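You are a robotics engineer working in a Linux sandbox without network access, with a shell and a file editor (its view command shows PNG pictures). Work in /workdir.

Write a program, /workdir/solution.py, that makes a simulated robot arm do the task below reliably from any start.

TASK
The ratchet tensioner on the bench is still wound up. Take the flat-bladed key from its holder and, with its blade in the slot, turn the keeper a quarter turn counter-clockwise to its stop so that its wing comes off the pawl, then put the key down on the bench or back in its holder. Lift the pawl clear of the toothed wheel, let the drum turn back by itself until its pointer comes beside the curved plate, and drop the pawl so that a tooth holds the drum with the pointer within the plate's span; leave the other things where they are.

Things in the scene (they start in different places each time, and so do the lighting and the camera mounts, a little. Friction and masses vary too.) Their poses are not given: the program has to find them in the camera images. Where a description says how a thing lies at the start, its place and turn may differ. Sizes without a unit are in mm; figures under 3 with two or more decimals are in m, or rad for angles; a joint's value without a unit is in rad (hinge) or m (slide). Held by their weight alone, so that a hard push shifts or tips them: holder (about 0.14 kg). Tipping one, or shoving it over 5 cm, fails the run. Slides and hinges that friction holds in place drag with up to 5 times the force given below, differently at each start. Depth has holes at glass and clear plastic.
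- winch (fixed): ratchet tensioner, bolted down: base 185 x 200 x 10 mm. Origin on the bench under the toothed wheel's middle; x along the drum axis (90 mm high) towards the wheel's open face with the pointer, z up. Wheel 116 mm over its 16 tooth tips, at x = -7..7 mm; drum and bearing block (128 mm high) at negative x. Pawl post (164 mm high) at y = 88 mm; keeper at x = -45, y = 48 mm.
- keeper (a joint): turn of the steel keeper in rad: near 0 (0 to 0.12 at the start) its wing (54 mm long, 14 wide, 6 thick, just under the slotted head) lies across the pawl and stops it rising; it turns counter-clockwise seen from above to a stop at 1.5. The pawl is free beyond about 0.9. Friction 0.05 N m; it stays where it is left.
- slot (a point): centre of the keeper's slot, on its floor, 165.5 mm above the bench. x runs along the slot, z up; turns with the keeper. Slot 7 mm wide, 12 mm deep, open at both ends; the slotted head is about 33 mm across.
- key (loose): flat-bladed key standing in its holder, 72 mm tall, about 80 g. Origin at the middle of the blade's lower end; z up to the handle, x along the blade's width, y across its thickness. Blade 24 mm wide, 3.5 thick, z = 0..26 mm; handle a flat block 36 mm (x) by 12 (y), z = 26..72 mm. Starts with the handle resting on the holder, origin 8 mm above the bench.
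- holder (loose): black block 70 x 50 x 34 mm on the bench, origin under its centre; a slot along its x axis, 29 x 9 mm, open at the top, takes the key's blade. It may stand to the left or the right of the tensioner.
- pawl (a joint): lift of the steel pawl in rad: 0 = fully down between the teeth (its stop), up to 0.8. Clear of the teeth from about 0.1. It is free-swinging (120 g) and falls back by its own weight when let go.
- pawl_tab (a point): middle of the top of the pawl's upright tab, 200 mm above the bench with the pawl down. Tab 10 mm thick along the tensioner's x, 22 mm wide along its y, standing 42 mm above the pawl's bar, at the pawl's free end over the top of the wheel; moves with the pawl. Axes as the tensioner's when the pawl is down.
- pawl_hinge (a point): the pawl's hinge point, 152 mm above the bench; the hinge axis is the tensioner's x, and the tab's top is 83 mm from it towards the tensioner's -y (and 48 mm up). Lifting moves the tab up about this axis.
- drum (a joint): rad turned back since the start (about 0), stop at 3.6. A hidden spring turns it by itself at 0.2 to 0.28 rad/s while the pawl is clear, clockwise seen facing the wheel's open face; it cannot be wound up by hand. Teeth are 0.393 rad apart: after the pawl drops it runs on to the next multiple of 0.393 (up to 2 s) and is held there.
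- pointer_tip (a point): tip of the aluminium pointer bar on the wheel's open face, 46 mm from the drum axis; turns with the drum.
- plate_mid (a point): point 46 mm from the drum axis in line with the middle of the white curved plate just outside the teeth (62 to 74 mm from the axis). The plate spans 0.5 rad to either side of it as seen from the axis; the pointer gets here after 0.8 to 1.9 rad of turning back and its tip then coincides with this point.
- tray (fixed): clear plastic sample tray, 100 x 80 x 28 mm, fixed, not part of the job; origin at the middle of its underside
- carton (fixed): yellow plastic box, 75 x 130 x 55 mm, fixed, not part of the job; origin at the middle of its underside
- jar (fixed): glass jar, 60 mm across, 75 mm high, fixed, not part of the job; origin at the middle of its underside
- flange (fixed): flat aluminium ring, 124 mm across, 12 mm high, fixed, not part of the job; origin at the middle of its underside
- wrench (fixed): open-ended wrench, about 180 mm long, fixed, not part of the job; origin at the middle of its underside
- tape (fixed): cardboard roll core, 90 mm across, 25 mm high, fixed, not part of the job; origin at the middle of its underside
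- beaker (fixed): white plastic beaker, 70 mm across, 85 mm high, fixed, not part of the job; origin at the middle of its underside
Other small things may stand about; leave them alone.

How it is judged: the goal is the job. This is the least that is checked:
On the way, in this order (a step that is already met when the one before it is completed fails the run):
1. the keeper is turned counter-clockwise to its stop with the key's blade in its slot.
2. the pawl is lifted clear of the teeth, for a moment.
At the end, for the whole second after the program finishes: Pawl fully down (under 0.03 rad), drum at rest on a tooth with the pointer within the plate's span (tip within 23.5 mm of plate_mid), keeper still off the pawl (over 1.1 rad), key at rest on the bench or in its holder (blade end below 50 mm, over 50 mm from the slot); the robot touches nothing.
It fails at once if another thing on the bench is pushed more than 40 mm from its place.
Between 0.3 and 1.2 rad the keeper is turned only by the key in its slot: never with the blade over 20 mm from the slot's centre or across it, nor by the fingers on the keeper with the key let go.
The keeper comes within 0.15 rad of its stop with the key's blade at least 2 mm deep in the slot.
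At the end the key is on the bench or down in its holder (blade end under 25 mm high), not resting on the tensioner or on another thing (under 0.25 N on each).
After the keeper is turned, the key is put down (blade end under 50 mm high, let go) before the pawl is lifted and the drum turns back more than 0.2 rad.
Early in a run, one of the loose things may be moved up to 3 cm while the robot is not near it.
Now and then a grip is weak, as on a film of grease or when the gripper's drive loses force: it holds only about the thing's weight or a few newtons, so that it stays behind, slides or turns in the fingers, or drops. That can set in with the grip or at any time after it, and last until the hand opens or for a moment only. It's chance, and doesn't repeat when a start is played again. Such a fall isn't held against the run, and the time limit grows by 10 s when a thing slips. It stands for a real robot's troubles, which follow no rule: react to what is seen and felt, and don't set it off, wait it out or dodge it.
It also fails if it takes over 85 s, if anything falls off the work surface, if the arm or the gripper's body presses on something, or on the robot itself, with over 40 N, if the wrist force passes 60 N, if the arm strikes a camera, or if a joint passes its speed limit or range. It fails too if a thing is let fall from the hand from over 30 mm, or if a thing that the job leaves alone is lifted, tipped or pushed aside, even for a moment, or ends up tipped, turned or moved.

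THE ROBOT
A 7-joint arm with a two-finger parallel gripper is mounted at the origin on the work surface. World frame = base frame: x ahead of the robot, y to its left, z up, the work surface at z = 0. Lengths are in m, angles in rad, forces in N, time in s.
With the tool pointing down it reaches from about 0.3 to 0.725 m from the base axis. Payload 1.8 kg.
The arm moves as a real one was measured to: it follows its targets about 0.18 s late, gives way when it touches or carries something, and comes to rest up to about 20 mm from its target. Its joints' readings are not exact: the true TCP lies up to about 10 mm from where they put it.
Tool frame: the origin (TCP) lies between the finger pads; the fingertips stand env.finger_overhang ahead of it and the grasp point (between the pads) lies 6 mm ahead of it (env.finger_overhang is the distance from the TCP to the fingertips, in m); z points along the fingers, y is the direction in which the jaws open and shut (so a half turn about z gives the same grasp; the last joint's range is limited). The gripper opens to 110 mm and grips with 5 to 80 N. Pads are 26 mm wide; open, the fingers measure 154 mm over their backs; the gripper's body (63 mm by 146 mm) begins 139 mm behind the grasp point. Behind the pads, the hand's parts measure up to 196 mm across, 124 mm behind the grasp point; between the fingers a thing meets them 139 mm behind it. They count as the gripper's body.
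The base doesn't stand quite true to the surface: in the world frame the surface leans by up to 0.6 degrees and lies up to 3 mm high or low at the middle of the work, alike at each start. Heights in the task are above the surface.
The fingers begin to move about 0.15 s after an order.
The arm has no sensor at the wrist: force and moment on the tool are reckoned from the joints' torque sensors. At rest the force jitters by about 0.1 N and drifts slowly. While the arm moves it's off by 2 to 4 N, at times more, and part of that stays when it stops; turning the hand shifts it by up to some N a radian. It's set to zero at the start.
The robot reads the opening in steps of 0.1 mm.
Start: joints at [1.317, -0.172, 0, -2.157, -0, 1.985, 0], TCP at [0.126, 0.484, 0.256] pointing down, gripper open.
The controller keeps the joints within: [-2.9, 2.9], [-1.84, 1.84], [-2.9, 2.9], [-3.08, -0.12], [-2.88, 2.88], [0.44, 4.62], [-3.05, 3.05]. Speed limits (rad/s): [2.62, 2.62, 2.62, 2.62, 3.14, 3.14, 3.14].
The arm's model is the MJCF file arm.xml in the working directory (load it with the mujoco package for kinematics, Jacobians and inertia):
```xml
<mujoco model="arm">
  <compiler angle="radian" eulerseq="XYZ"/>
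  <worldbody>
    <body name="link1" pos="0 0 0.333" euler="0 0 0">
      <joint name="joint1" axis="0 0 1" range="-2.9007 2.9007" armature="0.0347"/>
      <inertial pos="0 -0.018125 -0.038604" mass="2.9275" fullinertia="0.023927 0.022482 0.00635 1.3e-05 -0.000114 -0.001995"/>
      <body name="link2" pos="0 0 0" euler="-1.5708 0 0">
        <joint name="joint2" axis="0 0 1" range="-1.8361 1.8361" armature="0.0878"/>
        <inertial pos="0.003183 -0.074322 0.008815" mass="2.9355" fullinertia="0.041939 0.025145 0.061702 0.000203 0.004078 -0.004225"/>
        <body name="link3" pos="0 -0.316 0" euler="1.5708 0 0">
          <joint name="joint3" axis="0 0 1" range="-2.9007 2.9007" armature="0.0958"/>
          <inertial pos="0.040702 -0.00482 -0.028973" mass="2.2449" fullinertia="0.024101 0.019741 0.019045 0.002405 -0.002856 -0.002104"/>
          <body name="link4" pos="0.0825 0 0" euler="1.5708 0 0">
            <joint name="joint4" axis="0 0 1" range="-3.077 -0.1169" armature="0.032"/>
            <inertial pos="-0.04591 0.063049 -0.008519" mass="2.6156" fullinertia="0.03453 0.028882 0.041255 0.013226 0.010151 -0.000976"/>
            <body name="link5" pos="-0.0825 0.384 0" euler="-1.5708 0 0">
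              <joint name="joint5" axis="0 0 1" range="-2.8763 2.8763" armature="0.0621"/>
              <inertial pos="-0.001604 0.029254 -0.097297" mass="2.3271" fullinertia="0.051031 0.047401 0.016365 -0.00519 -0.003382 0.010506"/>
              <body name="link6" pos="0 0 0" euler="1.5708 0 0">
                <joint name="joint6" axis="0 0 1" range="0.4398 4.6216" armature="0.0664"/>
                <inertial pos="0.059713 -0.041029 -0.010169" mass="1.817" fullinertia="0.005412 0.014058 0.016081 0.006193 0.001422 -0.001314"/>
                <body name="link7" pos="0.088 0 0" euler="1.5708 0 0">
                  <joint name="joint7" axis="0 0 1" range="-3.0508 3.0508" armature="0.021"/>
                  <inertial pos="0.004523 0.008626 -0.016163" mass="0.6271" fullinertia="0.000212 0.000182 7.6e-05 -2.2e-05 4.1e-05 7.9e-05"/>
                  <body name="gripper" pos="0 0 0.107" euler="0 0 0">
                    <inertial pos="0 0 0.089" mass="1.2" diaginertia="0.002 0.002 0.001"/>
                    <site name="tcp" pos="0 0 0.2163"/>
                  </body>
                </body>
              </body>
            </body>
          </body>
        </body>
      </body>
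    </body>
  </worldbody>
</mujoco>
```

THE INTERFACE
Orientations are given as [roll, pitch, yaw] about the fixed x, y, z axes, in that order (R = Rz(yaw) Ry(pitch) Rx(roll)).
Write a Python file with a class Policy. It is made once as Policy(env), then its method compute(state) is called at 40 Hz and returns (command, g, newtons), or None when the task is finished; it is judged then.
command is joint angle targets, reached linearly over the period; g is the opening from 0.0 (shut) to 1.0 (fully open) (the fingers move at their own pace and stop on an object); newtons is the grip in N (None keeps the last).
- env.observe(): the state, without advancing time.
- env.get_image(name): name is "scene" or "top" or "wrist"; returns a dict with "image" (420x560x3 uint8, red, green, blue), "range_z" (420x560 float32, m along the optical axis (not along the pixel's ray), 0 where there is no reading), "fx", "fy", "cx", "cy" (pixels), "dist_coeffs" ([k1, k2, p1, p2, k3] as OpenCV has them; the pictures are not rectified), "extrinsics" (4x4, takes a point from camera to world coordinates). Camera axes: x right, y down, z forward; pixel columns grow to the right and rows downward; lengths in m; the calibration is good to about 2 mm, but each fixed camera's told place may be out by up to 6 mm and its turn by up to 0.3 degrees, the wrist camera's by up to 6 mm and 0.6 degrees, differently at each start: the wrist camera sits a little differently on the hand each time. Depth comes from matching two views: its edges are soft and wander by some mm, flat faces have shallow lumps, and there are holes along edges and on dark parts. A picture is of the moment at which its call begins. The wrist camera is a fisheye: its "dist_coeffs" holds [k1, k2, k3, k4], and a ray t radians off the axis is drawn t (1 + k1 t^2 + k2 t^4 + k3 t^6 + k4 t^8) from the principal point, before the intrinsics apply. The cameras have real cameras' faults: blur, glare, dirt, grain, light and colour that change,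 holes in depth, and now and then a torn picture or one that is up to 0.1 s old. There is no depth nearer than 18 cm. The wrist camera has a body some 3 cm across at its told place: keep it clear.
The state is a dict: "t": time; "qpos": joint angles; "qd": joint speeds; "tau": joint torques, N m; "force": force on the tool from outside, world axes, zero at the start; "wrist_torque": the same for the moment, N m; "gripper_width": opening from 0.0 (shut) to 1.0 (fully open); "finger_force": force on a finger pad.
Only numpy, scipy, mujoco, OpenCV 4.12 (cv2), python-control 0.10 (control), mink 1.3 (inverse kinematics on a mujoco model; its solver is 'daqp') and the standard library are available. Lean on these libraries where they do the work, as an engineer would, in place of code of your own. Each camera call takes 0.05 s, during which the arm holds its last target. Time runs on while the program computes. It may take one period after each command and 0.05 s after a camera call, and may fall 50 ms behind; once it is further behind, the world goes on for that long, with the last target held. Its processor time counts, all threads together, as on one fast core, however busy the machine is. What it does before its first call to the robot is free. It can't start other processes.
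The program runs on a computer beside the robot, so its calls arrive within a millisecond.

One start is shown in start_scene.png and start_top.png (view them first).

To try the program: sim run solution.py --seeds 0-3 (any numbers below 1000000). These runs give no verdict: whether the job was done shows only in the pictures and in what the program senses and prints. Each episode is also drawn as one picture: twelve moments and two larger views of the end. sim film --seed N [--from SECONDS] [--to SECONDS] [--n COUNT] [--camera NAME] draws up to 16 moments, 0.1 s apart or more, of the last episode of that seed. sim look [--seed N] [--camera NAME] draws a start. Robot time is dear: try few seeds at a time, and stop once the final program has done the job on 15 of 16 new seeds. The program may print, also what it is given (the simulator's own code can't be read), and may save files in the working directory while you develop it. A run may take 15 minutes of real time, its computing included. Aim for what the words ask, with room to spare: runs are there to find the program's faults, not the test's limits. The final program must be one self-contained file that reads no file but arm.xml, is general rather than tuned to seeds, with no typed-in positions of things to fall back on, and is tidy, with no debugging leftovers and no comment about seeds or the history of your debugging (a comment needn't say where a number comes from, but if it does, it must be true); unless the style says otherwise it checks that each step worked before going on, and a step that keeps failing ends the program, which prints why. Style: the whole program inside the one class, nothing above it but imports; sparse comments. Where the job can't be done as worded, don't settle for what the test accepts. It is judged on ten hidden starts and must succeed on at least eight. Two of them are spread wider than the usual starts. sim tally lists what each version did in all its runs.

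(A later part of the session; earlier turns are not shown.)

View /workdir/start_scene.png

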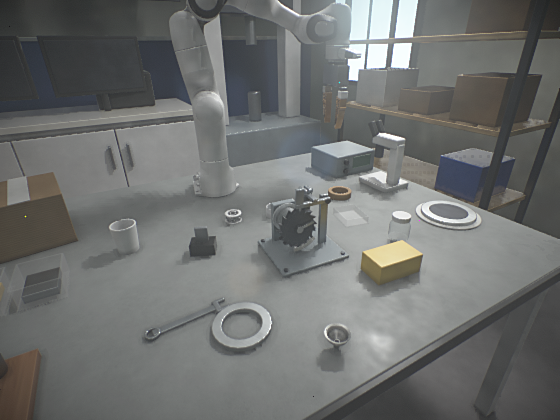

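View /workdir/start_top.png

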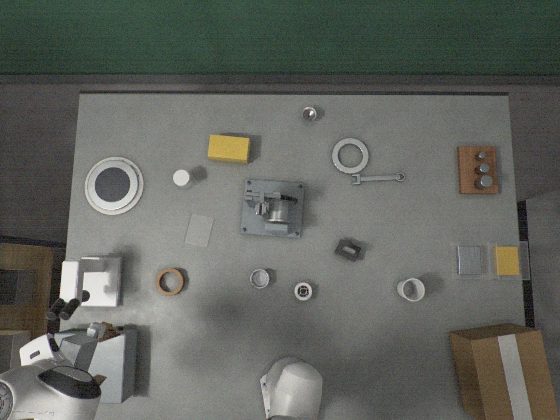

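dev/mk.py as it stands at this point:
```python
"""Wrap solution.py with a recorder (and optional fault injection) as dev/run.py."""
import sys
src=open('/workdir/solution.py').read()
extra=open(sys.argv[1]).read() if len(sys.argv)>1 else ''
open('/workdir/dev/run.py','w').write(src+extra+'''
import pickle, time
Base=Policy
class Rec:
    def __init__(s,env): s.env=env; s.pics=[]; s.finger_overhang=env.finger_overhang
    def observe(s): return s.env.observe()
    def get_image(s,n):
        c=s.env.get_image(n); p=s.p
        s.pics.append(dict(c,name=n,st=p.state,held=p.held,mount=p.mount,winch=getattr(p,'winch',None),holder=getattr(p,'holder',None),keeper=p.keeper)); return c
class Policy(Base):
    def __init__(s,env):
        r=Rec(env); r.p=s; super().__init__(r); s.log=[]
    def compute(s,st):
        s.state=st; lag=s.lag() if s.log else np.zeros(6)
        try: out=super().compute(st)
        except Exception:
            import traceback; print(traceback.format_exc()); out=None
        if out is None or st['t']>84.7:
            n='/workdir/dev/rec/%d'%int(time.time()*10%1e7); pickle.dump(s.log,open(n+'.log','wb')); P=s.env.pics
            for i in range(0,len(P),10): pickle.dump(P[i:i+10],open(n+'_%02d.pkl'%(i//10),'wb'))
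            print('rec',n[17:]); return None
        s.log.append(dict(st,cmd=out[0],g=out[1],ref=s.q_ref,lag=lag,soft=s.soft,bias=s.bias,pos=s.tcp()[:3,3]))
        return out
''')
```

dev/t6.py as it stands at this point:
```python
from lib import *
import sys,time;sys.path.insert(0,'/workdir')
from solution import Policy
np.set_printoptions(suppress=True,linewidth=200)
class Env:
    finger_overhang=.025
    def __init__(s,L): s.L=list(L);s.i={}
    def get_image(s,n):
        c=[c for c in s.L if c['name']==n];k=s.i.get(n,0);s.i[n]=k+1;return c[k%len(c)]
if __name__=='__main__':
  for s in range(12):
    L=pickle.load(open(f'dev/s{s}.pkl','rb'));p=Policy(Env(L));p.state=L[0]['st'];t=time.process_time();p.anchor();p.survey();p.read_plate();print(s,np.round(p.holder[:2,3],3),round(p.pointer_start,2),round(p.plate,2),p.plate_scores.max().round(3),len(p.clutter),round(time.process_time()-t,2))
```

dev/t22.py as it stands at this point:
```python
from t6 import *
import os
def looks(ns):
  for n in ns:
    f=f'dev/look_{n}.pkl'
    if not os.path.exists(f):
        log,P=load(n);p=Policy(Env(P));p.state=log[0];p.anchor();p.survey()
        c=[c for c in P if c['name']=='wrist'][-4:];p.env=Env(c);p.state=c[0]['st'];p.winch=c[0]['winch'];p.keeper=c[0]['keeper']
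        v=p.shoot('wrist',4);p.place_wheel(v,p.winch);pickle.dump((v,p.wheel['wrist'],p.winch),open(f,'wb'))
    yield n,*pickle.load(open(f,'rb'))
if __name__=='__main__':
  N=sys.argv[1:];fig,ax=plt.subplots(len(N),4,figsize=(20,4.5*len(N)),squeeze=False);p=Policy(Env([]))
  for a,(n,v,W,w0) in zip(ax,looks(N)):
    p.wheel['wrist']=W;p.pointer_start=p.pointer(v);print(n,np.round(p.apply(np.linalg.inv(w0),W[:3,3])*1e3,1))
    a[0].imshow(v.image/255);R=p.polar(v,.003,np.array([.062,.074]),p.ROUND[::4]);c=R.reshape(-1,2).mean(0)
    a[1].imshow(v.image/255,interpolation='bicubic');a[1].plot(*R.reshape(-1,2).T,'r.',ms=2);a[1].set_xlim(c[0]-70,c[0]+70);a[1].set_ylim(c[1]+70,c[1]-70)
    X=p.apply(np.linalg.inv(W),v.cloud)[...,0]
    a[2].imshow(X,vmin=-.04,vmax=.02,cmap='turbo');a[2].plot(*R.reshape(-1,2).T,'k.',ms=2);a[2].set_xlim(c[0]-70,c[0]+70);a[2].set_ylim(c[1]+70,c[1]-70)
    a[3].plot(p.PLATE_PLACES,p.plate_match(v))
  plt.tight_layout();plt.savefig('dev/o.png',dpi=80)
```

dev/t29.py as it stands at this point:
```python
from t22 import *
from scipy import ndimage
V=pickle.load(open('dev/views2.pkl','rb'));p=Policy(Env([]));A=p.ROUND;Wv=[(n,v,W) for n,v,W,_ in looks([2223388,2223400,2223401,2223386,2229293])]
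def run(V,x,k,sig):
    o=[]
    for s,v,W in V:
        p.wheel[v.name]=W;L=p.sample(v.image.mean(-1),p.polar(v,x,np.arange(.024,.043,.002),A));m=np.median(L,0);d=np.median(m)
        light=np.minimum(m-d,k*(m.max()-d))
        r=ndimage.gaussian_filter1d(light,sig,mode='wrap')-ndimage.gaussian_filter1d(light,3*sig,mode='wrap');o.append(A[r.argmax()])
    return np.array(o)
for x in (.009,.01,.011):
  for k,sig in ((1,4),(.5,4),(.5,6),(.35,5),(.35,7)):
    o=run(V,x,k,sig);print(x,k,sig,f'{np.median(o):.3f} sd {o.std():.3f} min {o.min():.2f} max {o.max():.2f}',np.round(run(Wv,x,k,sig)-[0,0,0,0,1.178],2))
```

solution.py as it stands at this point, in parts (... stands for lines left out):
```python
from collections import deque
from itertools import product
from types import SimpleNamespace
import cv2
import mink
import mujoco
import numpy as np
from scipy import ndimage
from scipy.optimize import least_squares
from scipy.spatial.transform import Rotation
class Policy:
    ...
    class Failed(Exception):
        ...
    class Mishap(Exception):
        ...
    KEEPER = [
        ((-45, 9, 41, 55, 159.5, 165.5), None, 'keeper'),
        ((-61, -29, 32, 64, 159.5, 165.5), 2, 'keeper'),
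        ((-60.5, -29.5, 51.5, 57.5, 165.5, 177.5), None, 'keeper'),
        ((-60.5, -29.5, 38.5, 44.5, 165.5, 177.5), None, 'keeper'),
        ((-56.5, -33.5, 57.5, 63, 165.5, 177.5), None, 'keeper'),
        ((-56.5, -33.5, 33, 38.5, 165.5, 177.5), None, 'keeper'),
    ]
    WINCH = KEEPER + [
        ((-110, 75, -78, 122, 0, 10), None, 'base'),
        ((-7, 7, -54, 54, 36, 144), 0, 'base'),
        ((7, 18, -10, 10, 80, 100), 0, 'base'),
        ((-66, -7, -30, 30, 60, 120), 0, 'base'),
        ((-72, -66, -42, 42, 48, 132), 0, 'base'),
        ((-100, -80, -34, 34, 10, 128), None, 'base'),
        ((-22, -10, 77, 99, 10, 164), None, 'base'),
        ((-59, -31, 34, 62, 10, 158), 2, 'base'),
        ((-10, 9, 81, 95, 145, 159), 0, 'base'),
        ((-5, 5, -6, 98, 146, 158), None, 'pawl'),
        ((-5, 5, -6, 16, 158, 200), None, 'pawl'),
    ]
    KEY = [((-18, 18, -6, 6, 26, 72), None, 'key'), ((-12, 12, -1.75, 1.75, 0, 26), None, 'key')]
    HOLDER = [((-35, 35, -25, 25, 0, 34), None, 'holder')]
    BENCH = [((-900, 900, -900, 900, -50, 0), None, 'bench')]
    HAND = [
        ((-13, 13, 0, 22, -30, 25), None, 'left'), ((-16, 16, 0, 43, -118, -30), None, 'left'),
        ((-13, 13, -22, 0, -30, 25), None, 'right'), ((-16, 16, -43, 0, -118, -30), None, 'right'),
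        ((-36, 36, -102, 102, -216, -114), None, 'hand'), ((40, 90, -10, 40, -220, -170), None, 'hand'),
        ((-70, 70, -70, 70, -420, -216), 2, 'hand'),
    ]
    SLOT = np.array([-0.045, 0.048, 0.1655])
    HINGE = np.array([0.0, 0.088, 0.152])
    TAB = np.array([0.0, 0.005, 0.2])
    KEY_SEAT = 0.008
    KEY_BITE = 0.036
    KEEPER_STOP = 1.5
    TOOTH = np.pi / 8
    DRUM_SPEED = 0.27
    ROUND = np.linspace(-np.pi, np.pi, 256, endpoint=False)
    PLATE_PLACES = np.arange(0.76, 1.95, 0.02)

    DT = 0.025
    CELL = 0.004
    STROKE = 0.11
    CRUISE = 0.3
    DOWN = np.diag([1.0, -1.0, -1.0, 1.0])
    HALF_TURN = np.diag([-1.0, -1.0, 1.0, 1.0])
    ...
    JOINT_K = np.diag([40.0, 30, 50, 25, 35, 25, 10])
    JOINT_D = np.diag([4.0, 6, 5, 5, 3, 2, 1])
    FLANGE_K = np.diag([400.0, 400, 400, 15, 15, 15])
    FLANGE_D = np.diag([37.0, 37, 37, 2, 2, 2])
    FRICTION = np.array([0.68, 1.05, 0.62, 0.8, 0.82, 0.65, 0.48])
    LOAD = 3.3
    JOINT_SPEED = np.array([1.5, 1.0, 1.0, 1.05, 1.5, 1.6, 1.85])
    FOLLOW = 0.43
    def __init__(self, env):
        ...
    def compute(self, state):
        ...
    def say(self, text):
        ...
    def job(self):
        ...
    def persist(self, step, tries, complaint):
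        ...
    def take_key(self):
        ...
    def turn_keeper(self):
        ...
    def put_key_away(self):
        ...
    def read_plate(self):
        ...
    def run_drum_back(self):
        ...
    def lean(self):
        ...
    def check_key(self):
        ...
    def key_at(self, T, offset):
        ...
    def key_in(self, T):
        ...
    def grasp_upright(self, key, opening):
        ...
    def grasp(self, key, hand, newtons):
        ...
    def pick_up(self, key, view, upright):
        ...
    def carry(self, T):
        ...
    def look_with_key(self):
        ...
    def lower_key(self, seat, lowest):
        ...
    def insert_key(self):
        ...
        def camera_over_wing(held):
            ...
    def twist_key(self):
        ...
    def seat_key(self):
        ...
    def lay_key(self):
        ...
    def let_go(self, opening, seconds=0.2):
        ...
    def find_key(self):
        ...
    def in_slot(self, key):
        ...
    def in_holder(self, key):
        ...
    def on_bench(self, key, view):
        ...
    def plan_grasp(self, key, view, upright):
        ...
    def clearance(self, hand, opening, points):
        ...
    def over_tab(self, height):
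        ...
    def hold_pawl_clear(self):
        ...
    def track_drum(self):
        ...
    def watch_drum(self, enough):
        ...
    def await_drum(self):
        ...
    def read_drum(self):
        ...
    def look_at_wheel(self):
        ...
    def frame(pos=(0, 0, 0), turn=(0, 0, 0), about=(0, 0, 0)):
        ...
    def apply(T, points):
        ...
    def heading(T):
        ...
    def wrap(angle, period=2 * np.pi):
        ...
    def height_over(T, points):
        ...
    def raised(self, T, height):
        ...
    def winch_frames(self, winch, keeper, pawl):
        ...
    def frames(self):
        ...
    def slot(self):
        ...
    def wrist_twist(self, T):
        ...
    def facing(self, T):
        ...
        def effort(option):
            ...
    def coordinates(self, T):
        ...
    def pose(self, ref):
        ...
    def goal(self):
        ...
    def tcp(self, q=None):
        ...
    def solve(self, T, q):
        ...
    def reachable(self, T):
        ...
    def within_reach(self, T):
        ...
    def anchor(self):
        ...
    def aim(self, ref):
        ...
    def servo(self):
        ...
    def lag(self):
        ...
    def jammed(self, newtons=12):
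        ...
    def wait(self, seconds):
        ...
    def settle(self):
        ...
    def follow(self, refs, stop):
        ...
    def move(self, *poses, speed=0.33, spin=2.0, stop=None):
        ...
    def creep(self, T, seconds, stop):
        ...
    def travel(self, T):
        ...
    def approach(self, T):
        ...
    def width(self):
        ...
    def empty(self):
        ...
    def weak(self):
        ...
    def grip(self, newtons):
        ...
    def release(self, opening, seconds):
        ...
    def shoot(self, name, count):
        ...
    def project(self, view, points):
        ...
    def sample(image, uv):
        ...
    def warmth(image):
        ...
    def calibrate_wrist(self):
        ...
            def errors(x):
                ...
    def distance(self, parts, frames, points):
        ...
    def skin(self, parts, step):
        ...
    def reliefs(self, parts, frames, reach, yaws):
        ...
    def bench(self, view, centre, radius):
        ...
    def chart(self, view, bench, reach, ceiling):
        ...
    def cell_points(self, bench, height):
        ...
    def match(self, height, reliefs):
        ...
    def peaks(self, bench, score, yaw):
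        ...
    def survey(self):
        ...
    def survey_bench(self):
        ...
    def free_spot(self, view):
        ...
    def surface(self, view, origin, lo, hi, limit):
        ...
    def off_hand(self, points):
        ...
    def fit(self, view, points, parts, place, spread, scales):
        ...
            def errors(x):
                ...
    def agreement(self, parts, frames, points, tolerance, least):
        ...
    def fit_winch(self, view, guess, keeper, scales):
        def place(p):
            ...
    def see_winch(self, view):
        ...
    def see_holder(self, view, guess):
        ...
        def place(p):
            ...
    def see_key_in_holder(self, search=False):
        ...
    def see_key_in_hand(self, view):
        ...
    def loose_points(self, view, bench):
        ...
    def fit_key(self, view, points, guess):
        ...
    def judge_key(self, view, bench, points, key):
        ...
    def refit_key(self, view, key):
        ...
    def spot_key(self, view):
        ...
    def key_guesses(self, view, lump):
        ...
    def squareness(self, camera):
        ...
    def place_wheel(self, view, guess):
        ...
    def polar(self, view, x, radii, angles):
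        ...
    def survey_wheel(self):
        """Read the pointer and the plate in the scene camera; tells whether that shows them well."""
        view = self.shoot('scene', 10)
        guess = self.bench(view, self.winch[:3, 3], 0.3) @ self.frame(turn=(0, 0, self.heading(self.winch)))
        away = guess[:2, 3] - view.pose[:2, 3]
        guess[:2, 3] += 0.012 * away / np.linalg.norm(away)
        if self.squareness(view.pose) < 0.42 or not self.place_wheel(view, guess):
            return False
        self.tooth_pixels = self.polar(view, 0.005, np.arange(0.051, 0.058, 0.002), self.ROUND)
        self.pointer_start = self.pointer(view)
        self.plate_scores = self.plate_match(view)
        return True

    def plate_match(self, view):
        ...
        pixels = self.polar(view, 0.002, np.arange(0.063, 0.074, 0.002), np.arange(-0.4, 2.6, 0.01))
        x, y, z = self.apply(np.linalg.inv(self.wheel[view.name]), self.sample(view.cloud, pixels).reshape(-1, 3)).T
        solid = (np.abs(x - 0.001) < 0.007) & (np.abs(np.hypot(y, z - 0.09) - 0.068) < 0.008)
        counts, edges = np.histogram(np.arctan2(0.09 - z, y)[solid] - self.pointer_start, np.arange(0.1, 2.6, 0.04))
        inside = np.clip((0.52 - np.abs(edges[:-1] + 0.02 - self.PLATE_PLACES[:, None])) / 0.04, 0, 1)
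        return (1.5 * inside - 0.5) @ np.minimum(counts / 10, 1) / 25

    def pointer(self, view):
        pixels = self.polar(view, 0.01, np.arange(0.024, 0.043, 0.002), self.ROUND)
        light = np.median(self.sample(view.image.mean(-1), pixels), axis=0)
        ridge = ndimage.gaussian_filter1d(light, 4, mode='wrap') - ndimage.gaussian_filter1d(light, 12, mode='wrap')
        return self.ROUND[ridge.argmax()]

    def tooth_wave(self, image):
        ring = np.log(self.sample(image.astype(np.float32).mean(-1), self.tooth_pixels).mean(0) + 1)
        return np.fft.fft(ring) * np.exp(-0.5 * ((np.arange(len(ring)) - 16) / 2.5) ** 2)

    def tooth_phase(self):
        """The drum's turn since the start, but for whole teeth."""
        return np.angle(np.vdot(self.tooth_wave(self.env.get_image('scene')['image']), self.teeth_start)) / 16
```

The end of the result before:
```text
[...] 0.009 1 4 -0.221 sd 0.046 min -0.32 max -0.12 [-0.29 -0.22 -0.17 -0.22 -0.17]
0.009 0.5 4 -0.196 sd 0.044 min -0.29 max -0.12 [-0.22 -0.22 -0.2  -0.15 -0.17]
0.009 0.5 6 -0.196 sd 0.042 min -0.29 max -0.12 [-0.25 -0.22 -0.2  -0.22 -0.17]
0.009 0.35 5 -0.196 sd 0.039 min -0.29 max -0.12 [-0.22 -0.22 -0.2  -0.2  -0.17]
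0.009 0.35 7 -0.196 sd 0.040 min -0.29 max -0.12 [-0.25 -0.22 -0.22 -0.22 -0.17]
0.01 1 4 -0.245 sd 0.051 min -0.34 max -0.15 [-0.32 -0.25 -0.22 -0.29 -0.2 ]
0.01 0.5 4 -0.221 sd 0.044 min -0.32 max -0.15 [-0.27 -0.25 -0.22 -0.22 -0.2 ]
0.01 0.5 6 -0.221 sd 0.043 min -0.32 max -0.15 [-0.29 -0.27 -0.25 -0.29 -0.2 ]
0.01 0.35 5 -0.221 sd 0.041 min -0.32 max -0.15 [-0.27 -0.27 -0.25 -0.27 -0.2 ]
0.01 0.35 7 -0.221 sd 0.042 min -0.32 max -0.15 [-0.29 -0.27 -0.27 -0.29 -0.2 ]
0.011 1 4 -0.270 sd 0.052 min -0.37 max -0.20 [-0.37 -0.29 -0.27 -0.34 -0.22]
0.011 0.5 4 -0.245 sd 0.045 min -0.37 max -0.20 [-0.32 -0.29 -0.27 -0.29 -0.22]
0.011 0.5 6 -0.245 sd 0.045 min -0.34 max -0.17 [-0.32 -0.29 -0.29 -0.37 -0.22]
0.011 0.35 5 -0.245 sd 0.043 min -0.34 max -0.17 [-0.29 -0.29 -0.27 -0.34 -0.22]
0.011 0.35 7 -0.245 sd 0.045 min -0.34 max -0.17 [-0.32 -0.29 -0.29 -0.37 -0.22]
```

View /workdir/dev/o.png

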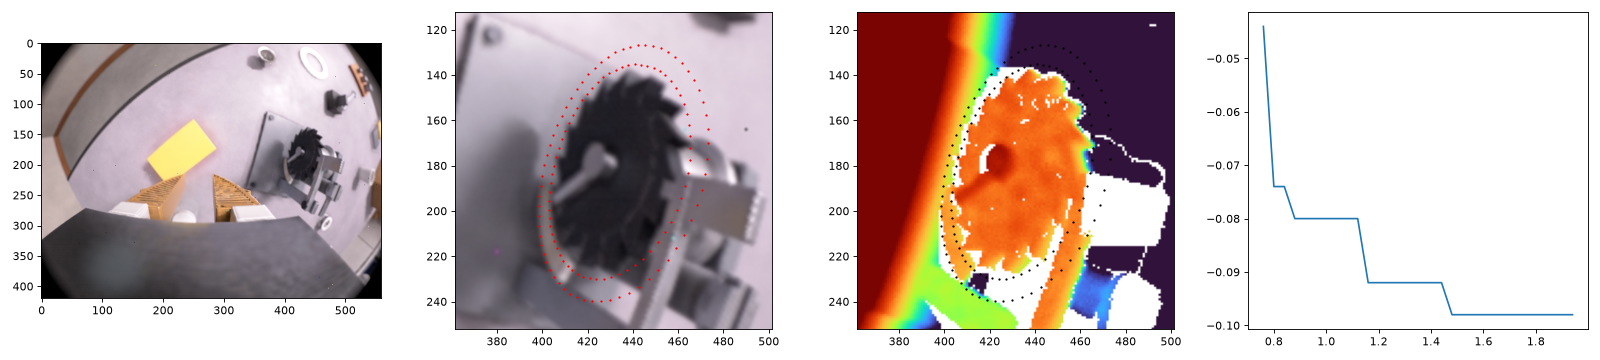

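```bash
cd /workdir && python - <<'E'
s=open('solution.py').read()
def r(a,b):
    global s
    assert s.count(a)==1,a
    s=s.replace(a,b)
r("self.polar(view, 0.01, np.arange(0.024","self.polar(view, 0.009, np.arange(0.024")
r("""        ridge = ndimage.gaussian_filter1d(light, 4, mode='wrap') - ndimage.gaussian_filter1d(light, 12, mode='wrap')
""","""        light = np.minimum(light, 0.6 * np.median(light) + 0.4 * light.max())
        ridge = ndimage.gaussian_filter1d(light, 5, mode='wrap') - ndimage.gaussian_filter1d(light, 15, mode='wrap')
""")
open('solution.py','w').write(s)
E
cat dev/verb.py > dev/x.py; cat >> dev/x.py <<'E'
    def survey_wheel(s): return False
E
python dev/mk.py dev/x.py; sim run dev/run.py --seeds 206,229
```

```text
seed 206: ran (86.14 s, 3.42 s of it while the program computed)
  peaks (forces smoothed over 0.04 s; joint_speed as a share of its limit): {'wrist_N': 6.89, 'joint_speed': 0.62}
  printed:
      5.5 s    holder [ 536.  -362.3   -2.1] 1.797 True
     13.0 s    slot [644.5 -85.  164.3] yaw -0.182 keeper 0.059 pawl 0.002
     14.3 s    slot [644.3 -84.4 164.1] yaw -0.187 keeper 0.075 pawl 0.001
     16.5 s    touch -0.5
     19.9 s    felt True
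     21.7 s    slot [644.8 -87.4 163.7] yaw -0.202 keeper 1.541 pawl -0.000
     21.7 s  keeper at 1.54 rad
     24.5 s    holder [ 536.1 -362.3   -2.2] 1.748 True
     27.6 s    touch 8.1
     29.7 s    holder [ 537.  -363.9   -2.1] 1.822 True
     29.7 s  key back in its holder
     35.9 s    slot [643.2 -87.1 162.8] yaw -0.186 keeper 1.515 pawl 0.001
     45.2 s    slot [643.3 -87.6 162.8] yaw -0.184 keeper 1.506 pawl 0.000
     47.8 s  pointer at -1.87 rad in the wrist camera
     47.8 s  the drum is only at -1.96 rad
     50.7 s    slot [643.4 -87.3 162.8] yaw -0.182 keeper 1.445 pawl -0.001
     68.3 s    slot [643.3 -87.6 162.8] yaw -0.183 keeper 1.465 pawl 0.096
     71.1 s  pointer at 3.17 rad in the wrist camera
     71.1 s  the pawl is still 0.10 rad up
     74.8 s    slot [643.3 -87.5 162.8] yaw -0.183 keeper 1.482 pawl 0.096
     77.4 s  pointer at 3.19 rad in the wrist camera
     77.4 s  the pawl is still 0.10 rad up
     81.0 s    slot [643.3 -87.7 162.8] yaw -0.181 keeper 1.489 pawl 0.094
     83.6 s  pointer at 3.19 rad in the wrist camera
     83.6 s  the pawl is still 0.09 rad up
    rec 2231023
seed 229: ran (53.64 s, 1.67 s of it while the program computed)
  peaks (forces smoothed over 0.04 s; joint_speed as a share of its limit): {'wrist_N': 7.09, 'joint_speed': 0.61}
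  printed:
      4.1 s    holder [357.7 253.9   2.2] 1.942 True
      9.9 s  the key sits 3 mm and 0.00 rad off its place in the fingers
      9.9 s    slot [509.1 115.7 166.9] yaw 0.341 keeper 0.089 pawl -0.001
     11.8 s    slot [507.8 116.7 166.6] yaw 0.343 keeper 0.103 pawl -0.003
     14.2 s    touch -0.5
     17.7 s    felt True
     19.4 s    slot [508.9 114.4 166.2] yaw 0.333 keeper 1.479 pawl -0.006
     19.4 s  keeper at 1.48 rad
     22.4 s    holder [356.  251.9   2.1] 1.879 True
     25.6 s    touch 7.8
     27.6 s    holder [357.8 252.8   2.2] 1.861 True
     27.6 s  key back in its holder
     37.7 s    slot [508.2 114.  165.8] yaw 0.354 keeper 1.458 pawl -0.003
     47.4 s    slot [508.4 114.  165.9] yaw 0.347 keeper 1.539 pawl -0.003
     51.9 s  pointer at 1.50 rad in the wrist camera
     51.9 s  pawl down, drum at 1.57 rad, plate at 1.64 rad
     51.9 s  done
    rec 2230638
seed 206 drawn, picture: /workdir/pics/film_82_206.png
seed 229 drawn, picture: /workdir/pics/film_82_229.png
2 run
```

```bash
cd /workdir && cat > dev/t30.py <<'E'
from t6 import *
import os
def alllooks(n):
    f=f'dev/looks_{n}.pkl'
    if not os.path.exists(f):
        log,P=load(n);p=Policy(Env(P));p.state=log[0];p.anchor();p.survey();W=[c for c in P if c['name']=='wrist'][3:];G={};out=[]
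        for c in W: G.setdefault(c['st']['t'],[]).append(c)
        for c in G.values():
            if len(c)==4 and c[0]['st']['t']>7:
                p.env=Env(c);p.state=c[0]['st'];p.winch=c[0]['winch'];p.keeper=c[0]['keeper'];v=p.shoot('wrist',4);p.place_wheel(v,p.winch);out.append((f"{n} {p.state['t']:.0f}",v,p.wheel['wrist']))
        pickle.dump(out,open(f,'wb'))
    return pickle.load(open(f,'rb'))
if __name__=='__main__':
  L=[l for n in sys.argv[1:] for l in alllooks(n)[:3]];fig,ax=plt.subplots(len(L),4,figsize=(20,4*len(L)),squeeze=False);p=Policy(Env([]))
  for a,(n,v,W) in zip(ax,L):
    p.wheel['wrist']=W;p.winch=W
    R=p.polar(v,.009,np.array([.024,.042]),p.ROUND[::4]);c=R.reshape(-1,2).mean(0)
    a[0].imshow(v.image/255,interpolation='bicubic');a[0].plot(*R.reshape(-1,2).T,'r.',ms=1);a[0].set_xlim(c[0]-70,c[0]+70);a[0].set_ylim(c[1]+70,c[1]-70);a[0].set_title(f'{n} sq {p.squareness(v.pose):.2f}')
    X=p.apply(np.linalg.inv(W),v.cloud)[...,0]
    a[1].imshow(X,vmin=-.04,vmax=.02,cmap='turbo');a[1].set_xlim(c[0]-70,c[0]+70);a[1].set_ylim(c[1]+70,c[1]-70)
    uv=p.polar(v,.009,np.arange(.024,.043,.002),p.ROUND);a[2].plot(p.ROUND,np.median(p.sample(v.image.mean(-1),uv),0));a[2].axvline(p.pointer(v),c='r');a[3].plot(p.ROUND,np.nanmedian(p.sample(X.astype(np.float32),uv),0))
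  plt.tight_layout();plt.savefig('dev/o.png',dpi=80)
E
python dev/t30.py 2231023 2230638 2>/dev/null
```

View /workdir/dev/o.png

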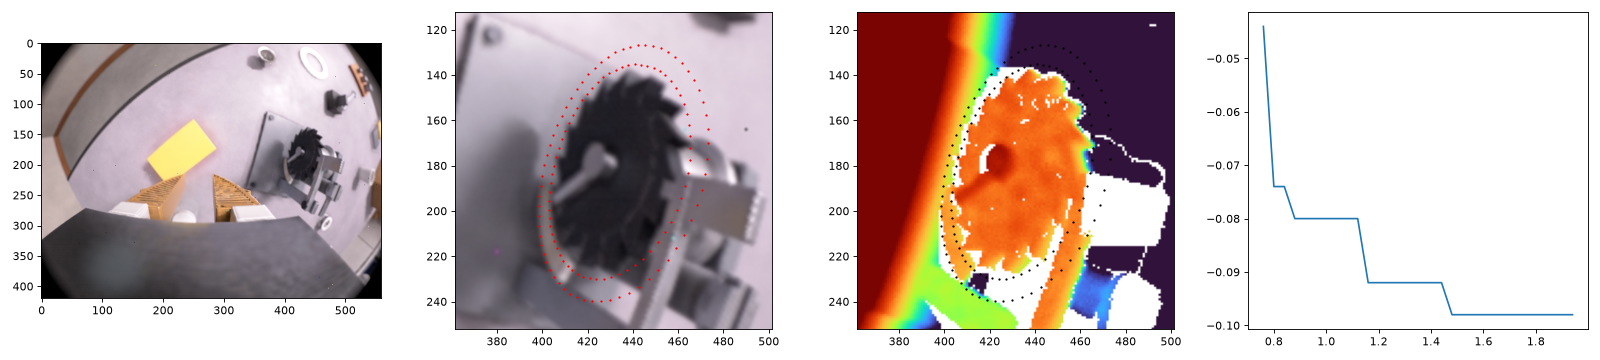

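```bash
cd /workdir && rm dev/o.png; python dev/t30.py 2231023 2230638 2>&1 | tail -8; ls -la dev/looks_*
```

```text
    view = self.shoot('scene', 10)
  File "/workdir/solution.py", line 792, in shoot
    pics = [self.env.get_image(name) for _ in range(count)]
            ~~~~~~~~~~~~~~~~~~^^^^^^
  File "/workdir/dev/t6.py", line 9, in get_image
    c=[c for c in s.L if c['name']==n];k=s.i.get(n,0);s.i[n]=k+1;return c[k%len(c)]
                                                                          ~^~~~~~~
ZeroDivisionError: integer modulo by zero
ls: cannot access 'dev/looks_*': No such file or directory
```

```bash
cd /workdir && sed -i 's/p.anchor();p.survey();W=/p.anchor();p.calibrate_wrist();W=/' dev/t30.py && python dev/t30.py 2231023 2230638 2>&1 | tail -3
```

View /workdir/dev/o.png

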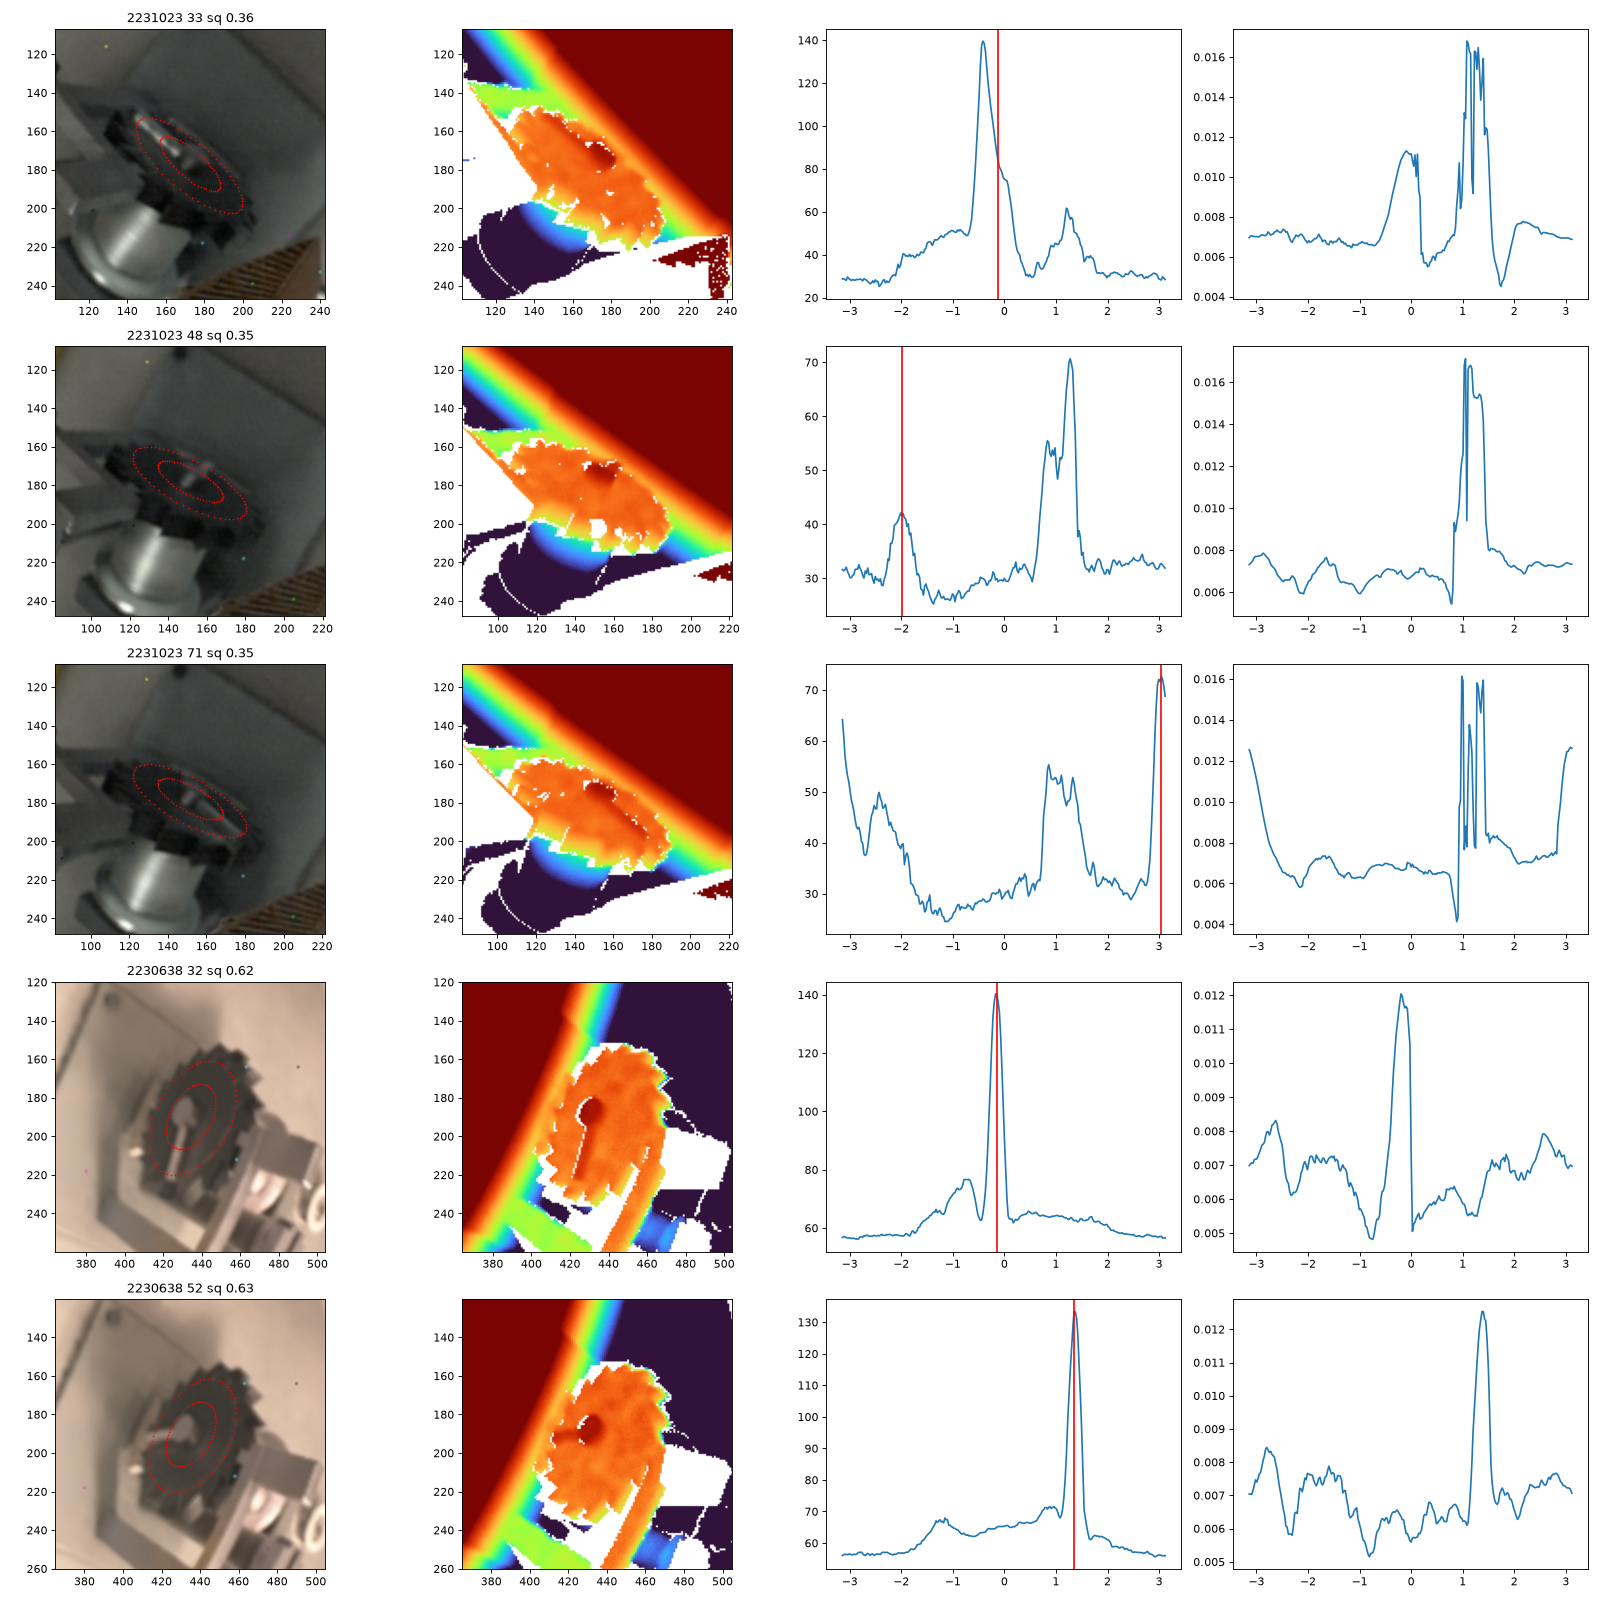

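```bash
cd /workdir && cat > dev/t29.py <<'E'
from t22 import *
from t30 import alllooks
from scipy import ndimage
V=pickle.load(open('dev/views2.pkl','rb'));p=Policy(Env([]));A=p.ROUND;Wv=[(n,v,W) for n,v,W,_ in looks([2223388,2223400,2223401,2223386,2229293])]+alllooks(2231023)[:2]+alllooks(2230638)
T=np.array([0,0,0,0,3,0,4,0,4])*np.pi/8
# scene end views
E=[]
if not os.path.exists('dev/ends.pkl'):
  for n,k in ((2198446,4),(2202561,5),(2210620,2),(2213782,4),(2209632,4),(2217031,5),(2229359,3),(2229346,2),(2229215,2)):
    log,P=load(n);q=Policy(Env(P));q.state=log[0];q.anchor();q.survey();S=[c for c in P if c['name']=='scene'];q.env=Env(S[:10]);v0=q.shoot('scene',10);q.env=Env(S[-3:]);E.append((k,v0,q.shoot('scene',3),q.wheel['scene']))
  pickle.dump(E,open('dev/ends.pkl','wb'))
E=pickle.load(open('dev/ends.pkl','rb'))
def one(v,W,r0,pc,k,sig):
    p.wheel[v.name]=W;L=p.sample(v.image.mean(-1),p.polar(v,.009,np.arange(r0,.0435,.001),A));m=np.percentile(L,pc,0);d=np.median(m)
    light=np.minimum(m-d,k*(m.max()-d))
    r=ndimage.gaussian_filter1d(light,sig,mode='wrap')-ndimage.gaussian_filter1d(light,3*sig,mode='wrap');r=np.where((A>-.8)&(A<2.3),r,-9);a=A[r.argmax()]
    return a,r[abs(A-a)>.35].max()/r.max()
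for r0,pc,k,sig in ((.024,50,.4,5),(.03,50,.4,5),(.03,50,.6,4),(.024,25,.5,4),(.028,25,.5,4),(.028,25,.7,4),(.032,40,.6,4),(.028,25,1,4)):
    o,m=np.array([one(v,W,r0,pc,k,sig) for s,v,W in V]).T;w,mw=np.array([one(v,W,r0,pc,k,sig) for s,v,W in Wv]).T
    e=np.array([(one(v,W,r0,pc,k,sig)[0]-one(v0,W,r0,pc,k,sig)[0]-kk*np.pi/8,one(v,W,r0,pc,k,sig)[1]) for kk,v0,v,W in E]).T
    print(r0,pc,k,sig,f'{np.median(o):.3f} sd {o.std():.3f} min {o.min():.2f} max {o.max():.2f} 2nd {m.max():.2f}',np.round(w-T,2),f'2nd {mw.max():.2f}',np.round(e[0],2),f'{e[1].max():.2f}')
E
python dev/t29.py
```

```text
0.024 50 0.4 5 -0.196 sd 0.039 min -0.29 max -0.12 2nd 0.18 [-0.25 -0.22 -0.2  -0.2  -0.17 -0.12 -0.64 -0.15 -0.22] 2nd 0.80 [-0.07 -0.05 -0.1   0.02 -0.12 -0.1  -0.   -0.05  0.  ] 0.36
0.03 50 0.4 5 -0.221 sd 0.038 min -0.29 max -0.12 2nd 0.17 [-0.25 -0.25 -0.22 -0.22 -0.17 -0.12 -0.34 -0.17 -0.22] 2nd 0.90 [-0.05 -0.05 -0.1   0.02 -0.1  -0.07 -0.   -0.05  0.  ] 0.40
0.03 50 0.6 4 -0.221 sd 0.040 min -0.32 max -0.12 2nd 0.11 [-0.25 -0.25 -0.2  -0.22 -0.17 -0.37 -0.32 -0.17 -0.22] 2nd 0.47 [-0.07 -0.05 -0.1   0.02 -0.1  -0.07 -0.   -0.05  0.  ] 0.23
0.024 25 0.5 4 -0.196 sd 0.039 min -0.32 max -0.12 2nd 0.11 [-0.22 -0.25 -0.2  -0.25 -0.17 -0.1  -0.32 -0.17 -0.22] 2nd 0.87 [-0.07 -0.05 -0.1   0.02 -0.12 -0.07 -0.   -0.05  0.  ] 0.16
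0.028 25 0.5 4 -0.196 sd 0.041 min -0.32 max -0.12 2nd 0.13 [-0.22 -0.25 -0.2  -0.27 -0.17 -0.12 -0.32 -0.17 -0.22] 2nd 0.81 [-0.05 -0.05 -0.07  0.02 -0.12 -0.07 -0.   -0.05  0.  ] 0.28
0.028 25 0.7 4 -0.221 sd 0.040 min -0.32 max -0.12 2nd 0.09 [-0.22 -0.25 -0.2  -0.27 -0.2  -0.39 -0.32 -0.17 -0.22] 2nd 0.46 [-0.07 -0.07 -0.07  0.02 -0.12 -0.07 -0.   -0.05  0.  ] 0.21
0.032 40 0.6 4 -0.221 sd 0.040 min -0.32 max -0.12 2nd 0.10 [-0.22 -0.25 -0.2  -0.25 -0.17 -0.37 -0.32 -0.17 -0.22] 2nd 0.44 [-0.07 -0.05 -0.07  0.02 -0.1  -0.07 -0.   -0.05  0.  ] 0.23
0.028 25 1 4 -0.221 sd 0.042 min -0.32 max -0.12 2nd 0.08 [-0.25 -0.25 -0.2  -0.27 -0.2  -0.39 -0.32 -0.17 -0.22] 2nd 0.32 [-0.07 -0.07 -0.07  0.02 -0.1  -0.07 -0.   -0.02  0.  ] 0.18
```

```bash
cd /workdir && python - <<'E'
s=open('solution.py').read()
def r(a,b):
    global s
    assert s.count(a)==1,a
    s=s.replace(a,b)
a=s.index("    def pointer(self, view):");b=s.index("    def tooth_wave(")
s=s[:a]+'''    def pointer(self, view):
        """Angle of the middle of the bright bar, on the side of the wheel along which it travels."""
        angles = np.arange(-1.0, 2.6, 0.02)
        pixels = self.polar(view, 0.009, np.arange(0.028, 0.0435, 0.001), angles)
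        light = np.percentile(self.sample(view.image.mean(-1), pixels), 25, axis=0)
        light -= np.median(light)
        peak = (ndimage.gaussian_filter1d(light, 4) - ndimage.gaussian_filter1d(light, 15)).argmax()
        bar = np.clip(light / light[peak] - 0.3, 0, 0.2) * (np.abs(angles - angles[peak]) < 0.5)
        return np.average(angles, weights=bar)

'''+s[b:]
r("""    ROUND = np.linspace(-np.pi, np.pi, 256, endpoint=False)
""","")
r("np.arange(0.051, 0.058, 0.002), self.ROUND)","np.arange(0.051, 0.058, 0.002), np.arange(256) * np.pi / 128)")
open('solution.py','w').write(s)
E
cat > dev/t31.py <<'E'
from t22 import *
from t30 import alllooks
V=pickle.load(open('dev/views2.pkl','rb'));p=Policy(Env([]));Wv=[(n,v,W) for n,v,W,_ in looks([2223388,2223400,2223401,2223386,2229293])]+alllooks(2231023)[:2]+alllooks(2230638)
T=np.array([0,0,0,0,3,0,4,0,4])*np.pi/8;E=pickle.load(open('dev/ends.pkl','rb'))
def one(v,W): p.wheel[v.name]=W;return p.pointer(v)
o=np.array([one(v,W) for s,v,W in V]);w=np.array([one(v,W) for s,v,W in Wv])
print(f'{np.median(o):.3f} sd {o.std():.3f} min {o.min():.2f} max {o.max():.2f}',np.round(w-T,2),np.round([one(v,W)-one(v0,W)-k*np.pi/8 for k,v0,v,W in E],2))
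for i in (5,7):
    n,v,W=Wv[i];p.pointer_start=one(v,W);d=p.plate_match(v);print(n,p.pointer_start+p.PLATE_PLACES[d.argmax()],d.max())
E
python dev/t31.py
```

```text
-0.217 sd 0.039 min -0.32 max -0.14 [-0.25 -0.24 -0.21 -0.28 -0.19 -0.29 -0.41 -0.18 -0.22] [-0.07 -0.07 -0.07  0.02 -0.11 -0.08 -0.01 -0.05 -0.  ]
2231023 33 1.2717036164302709 0.7299999999999998
2230638 32 1.502434981839123 0.9619999999999997
```

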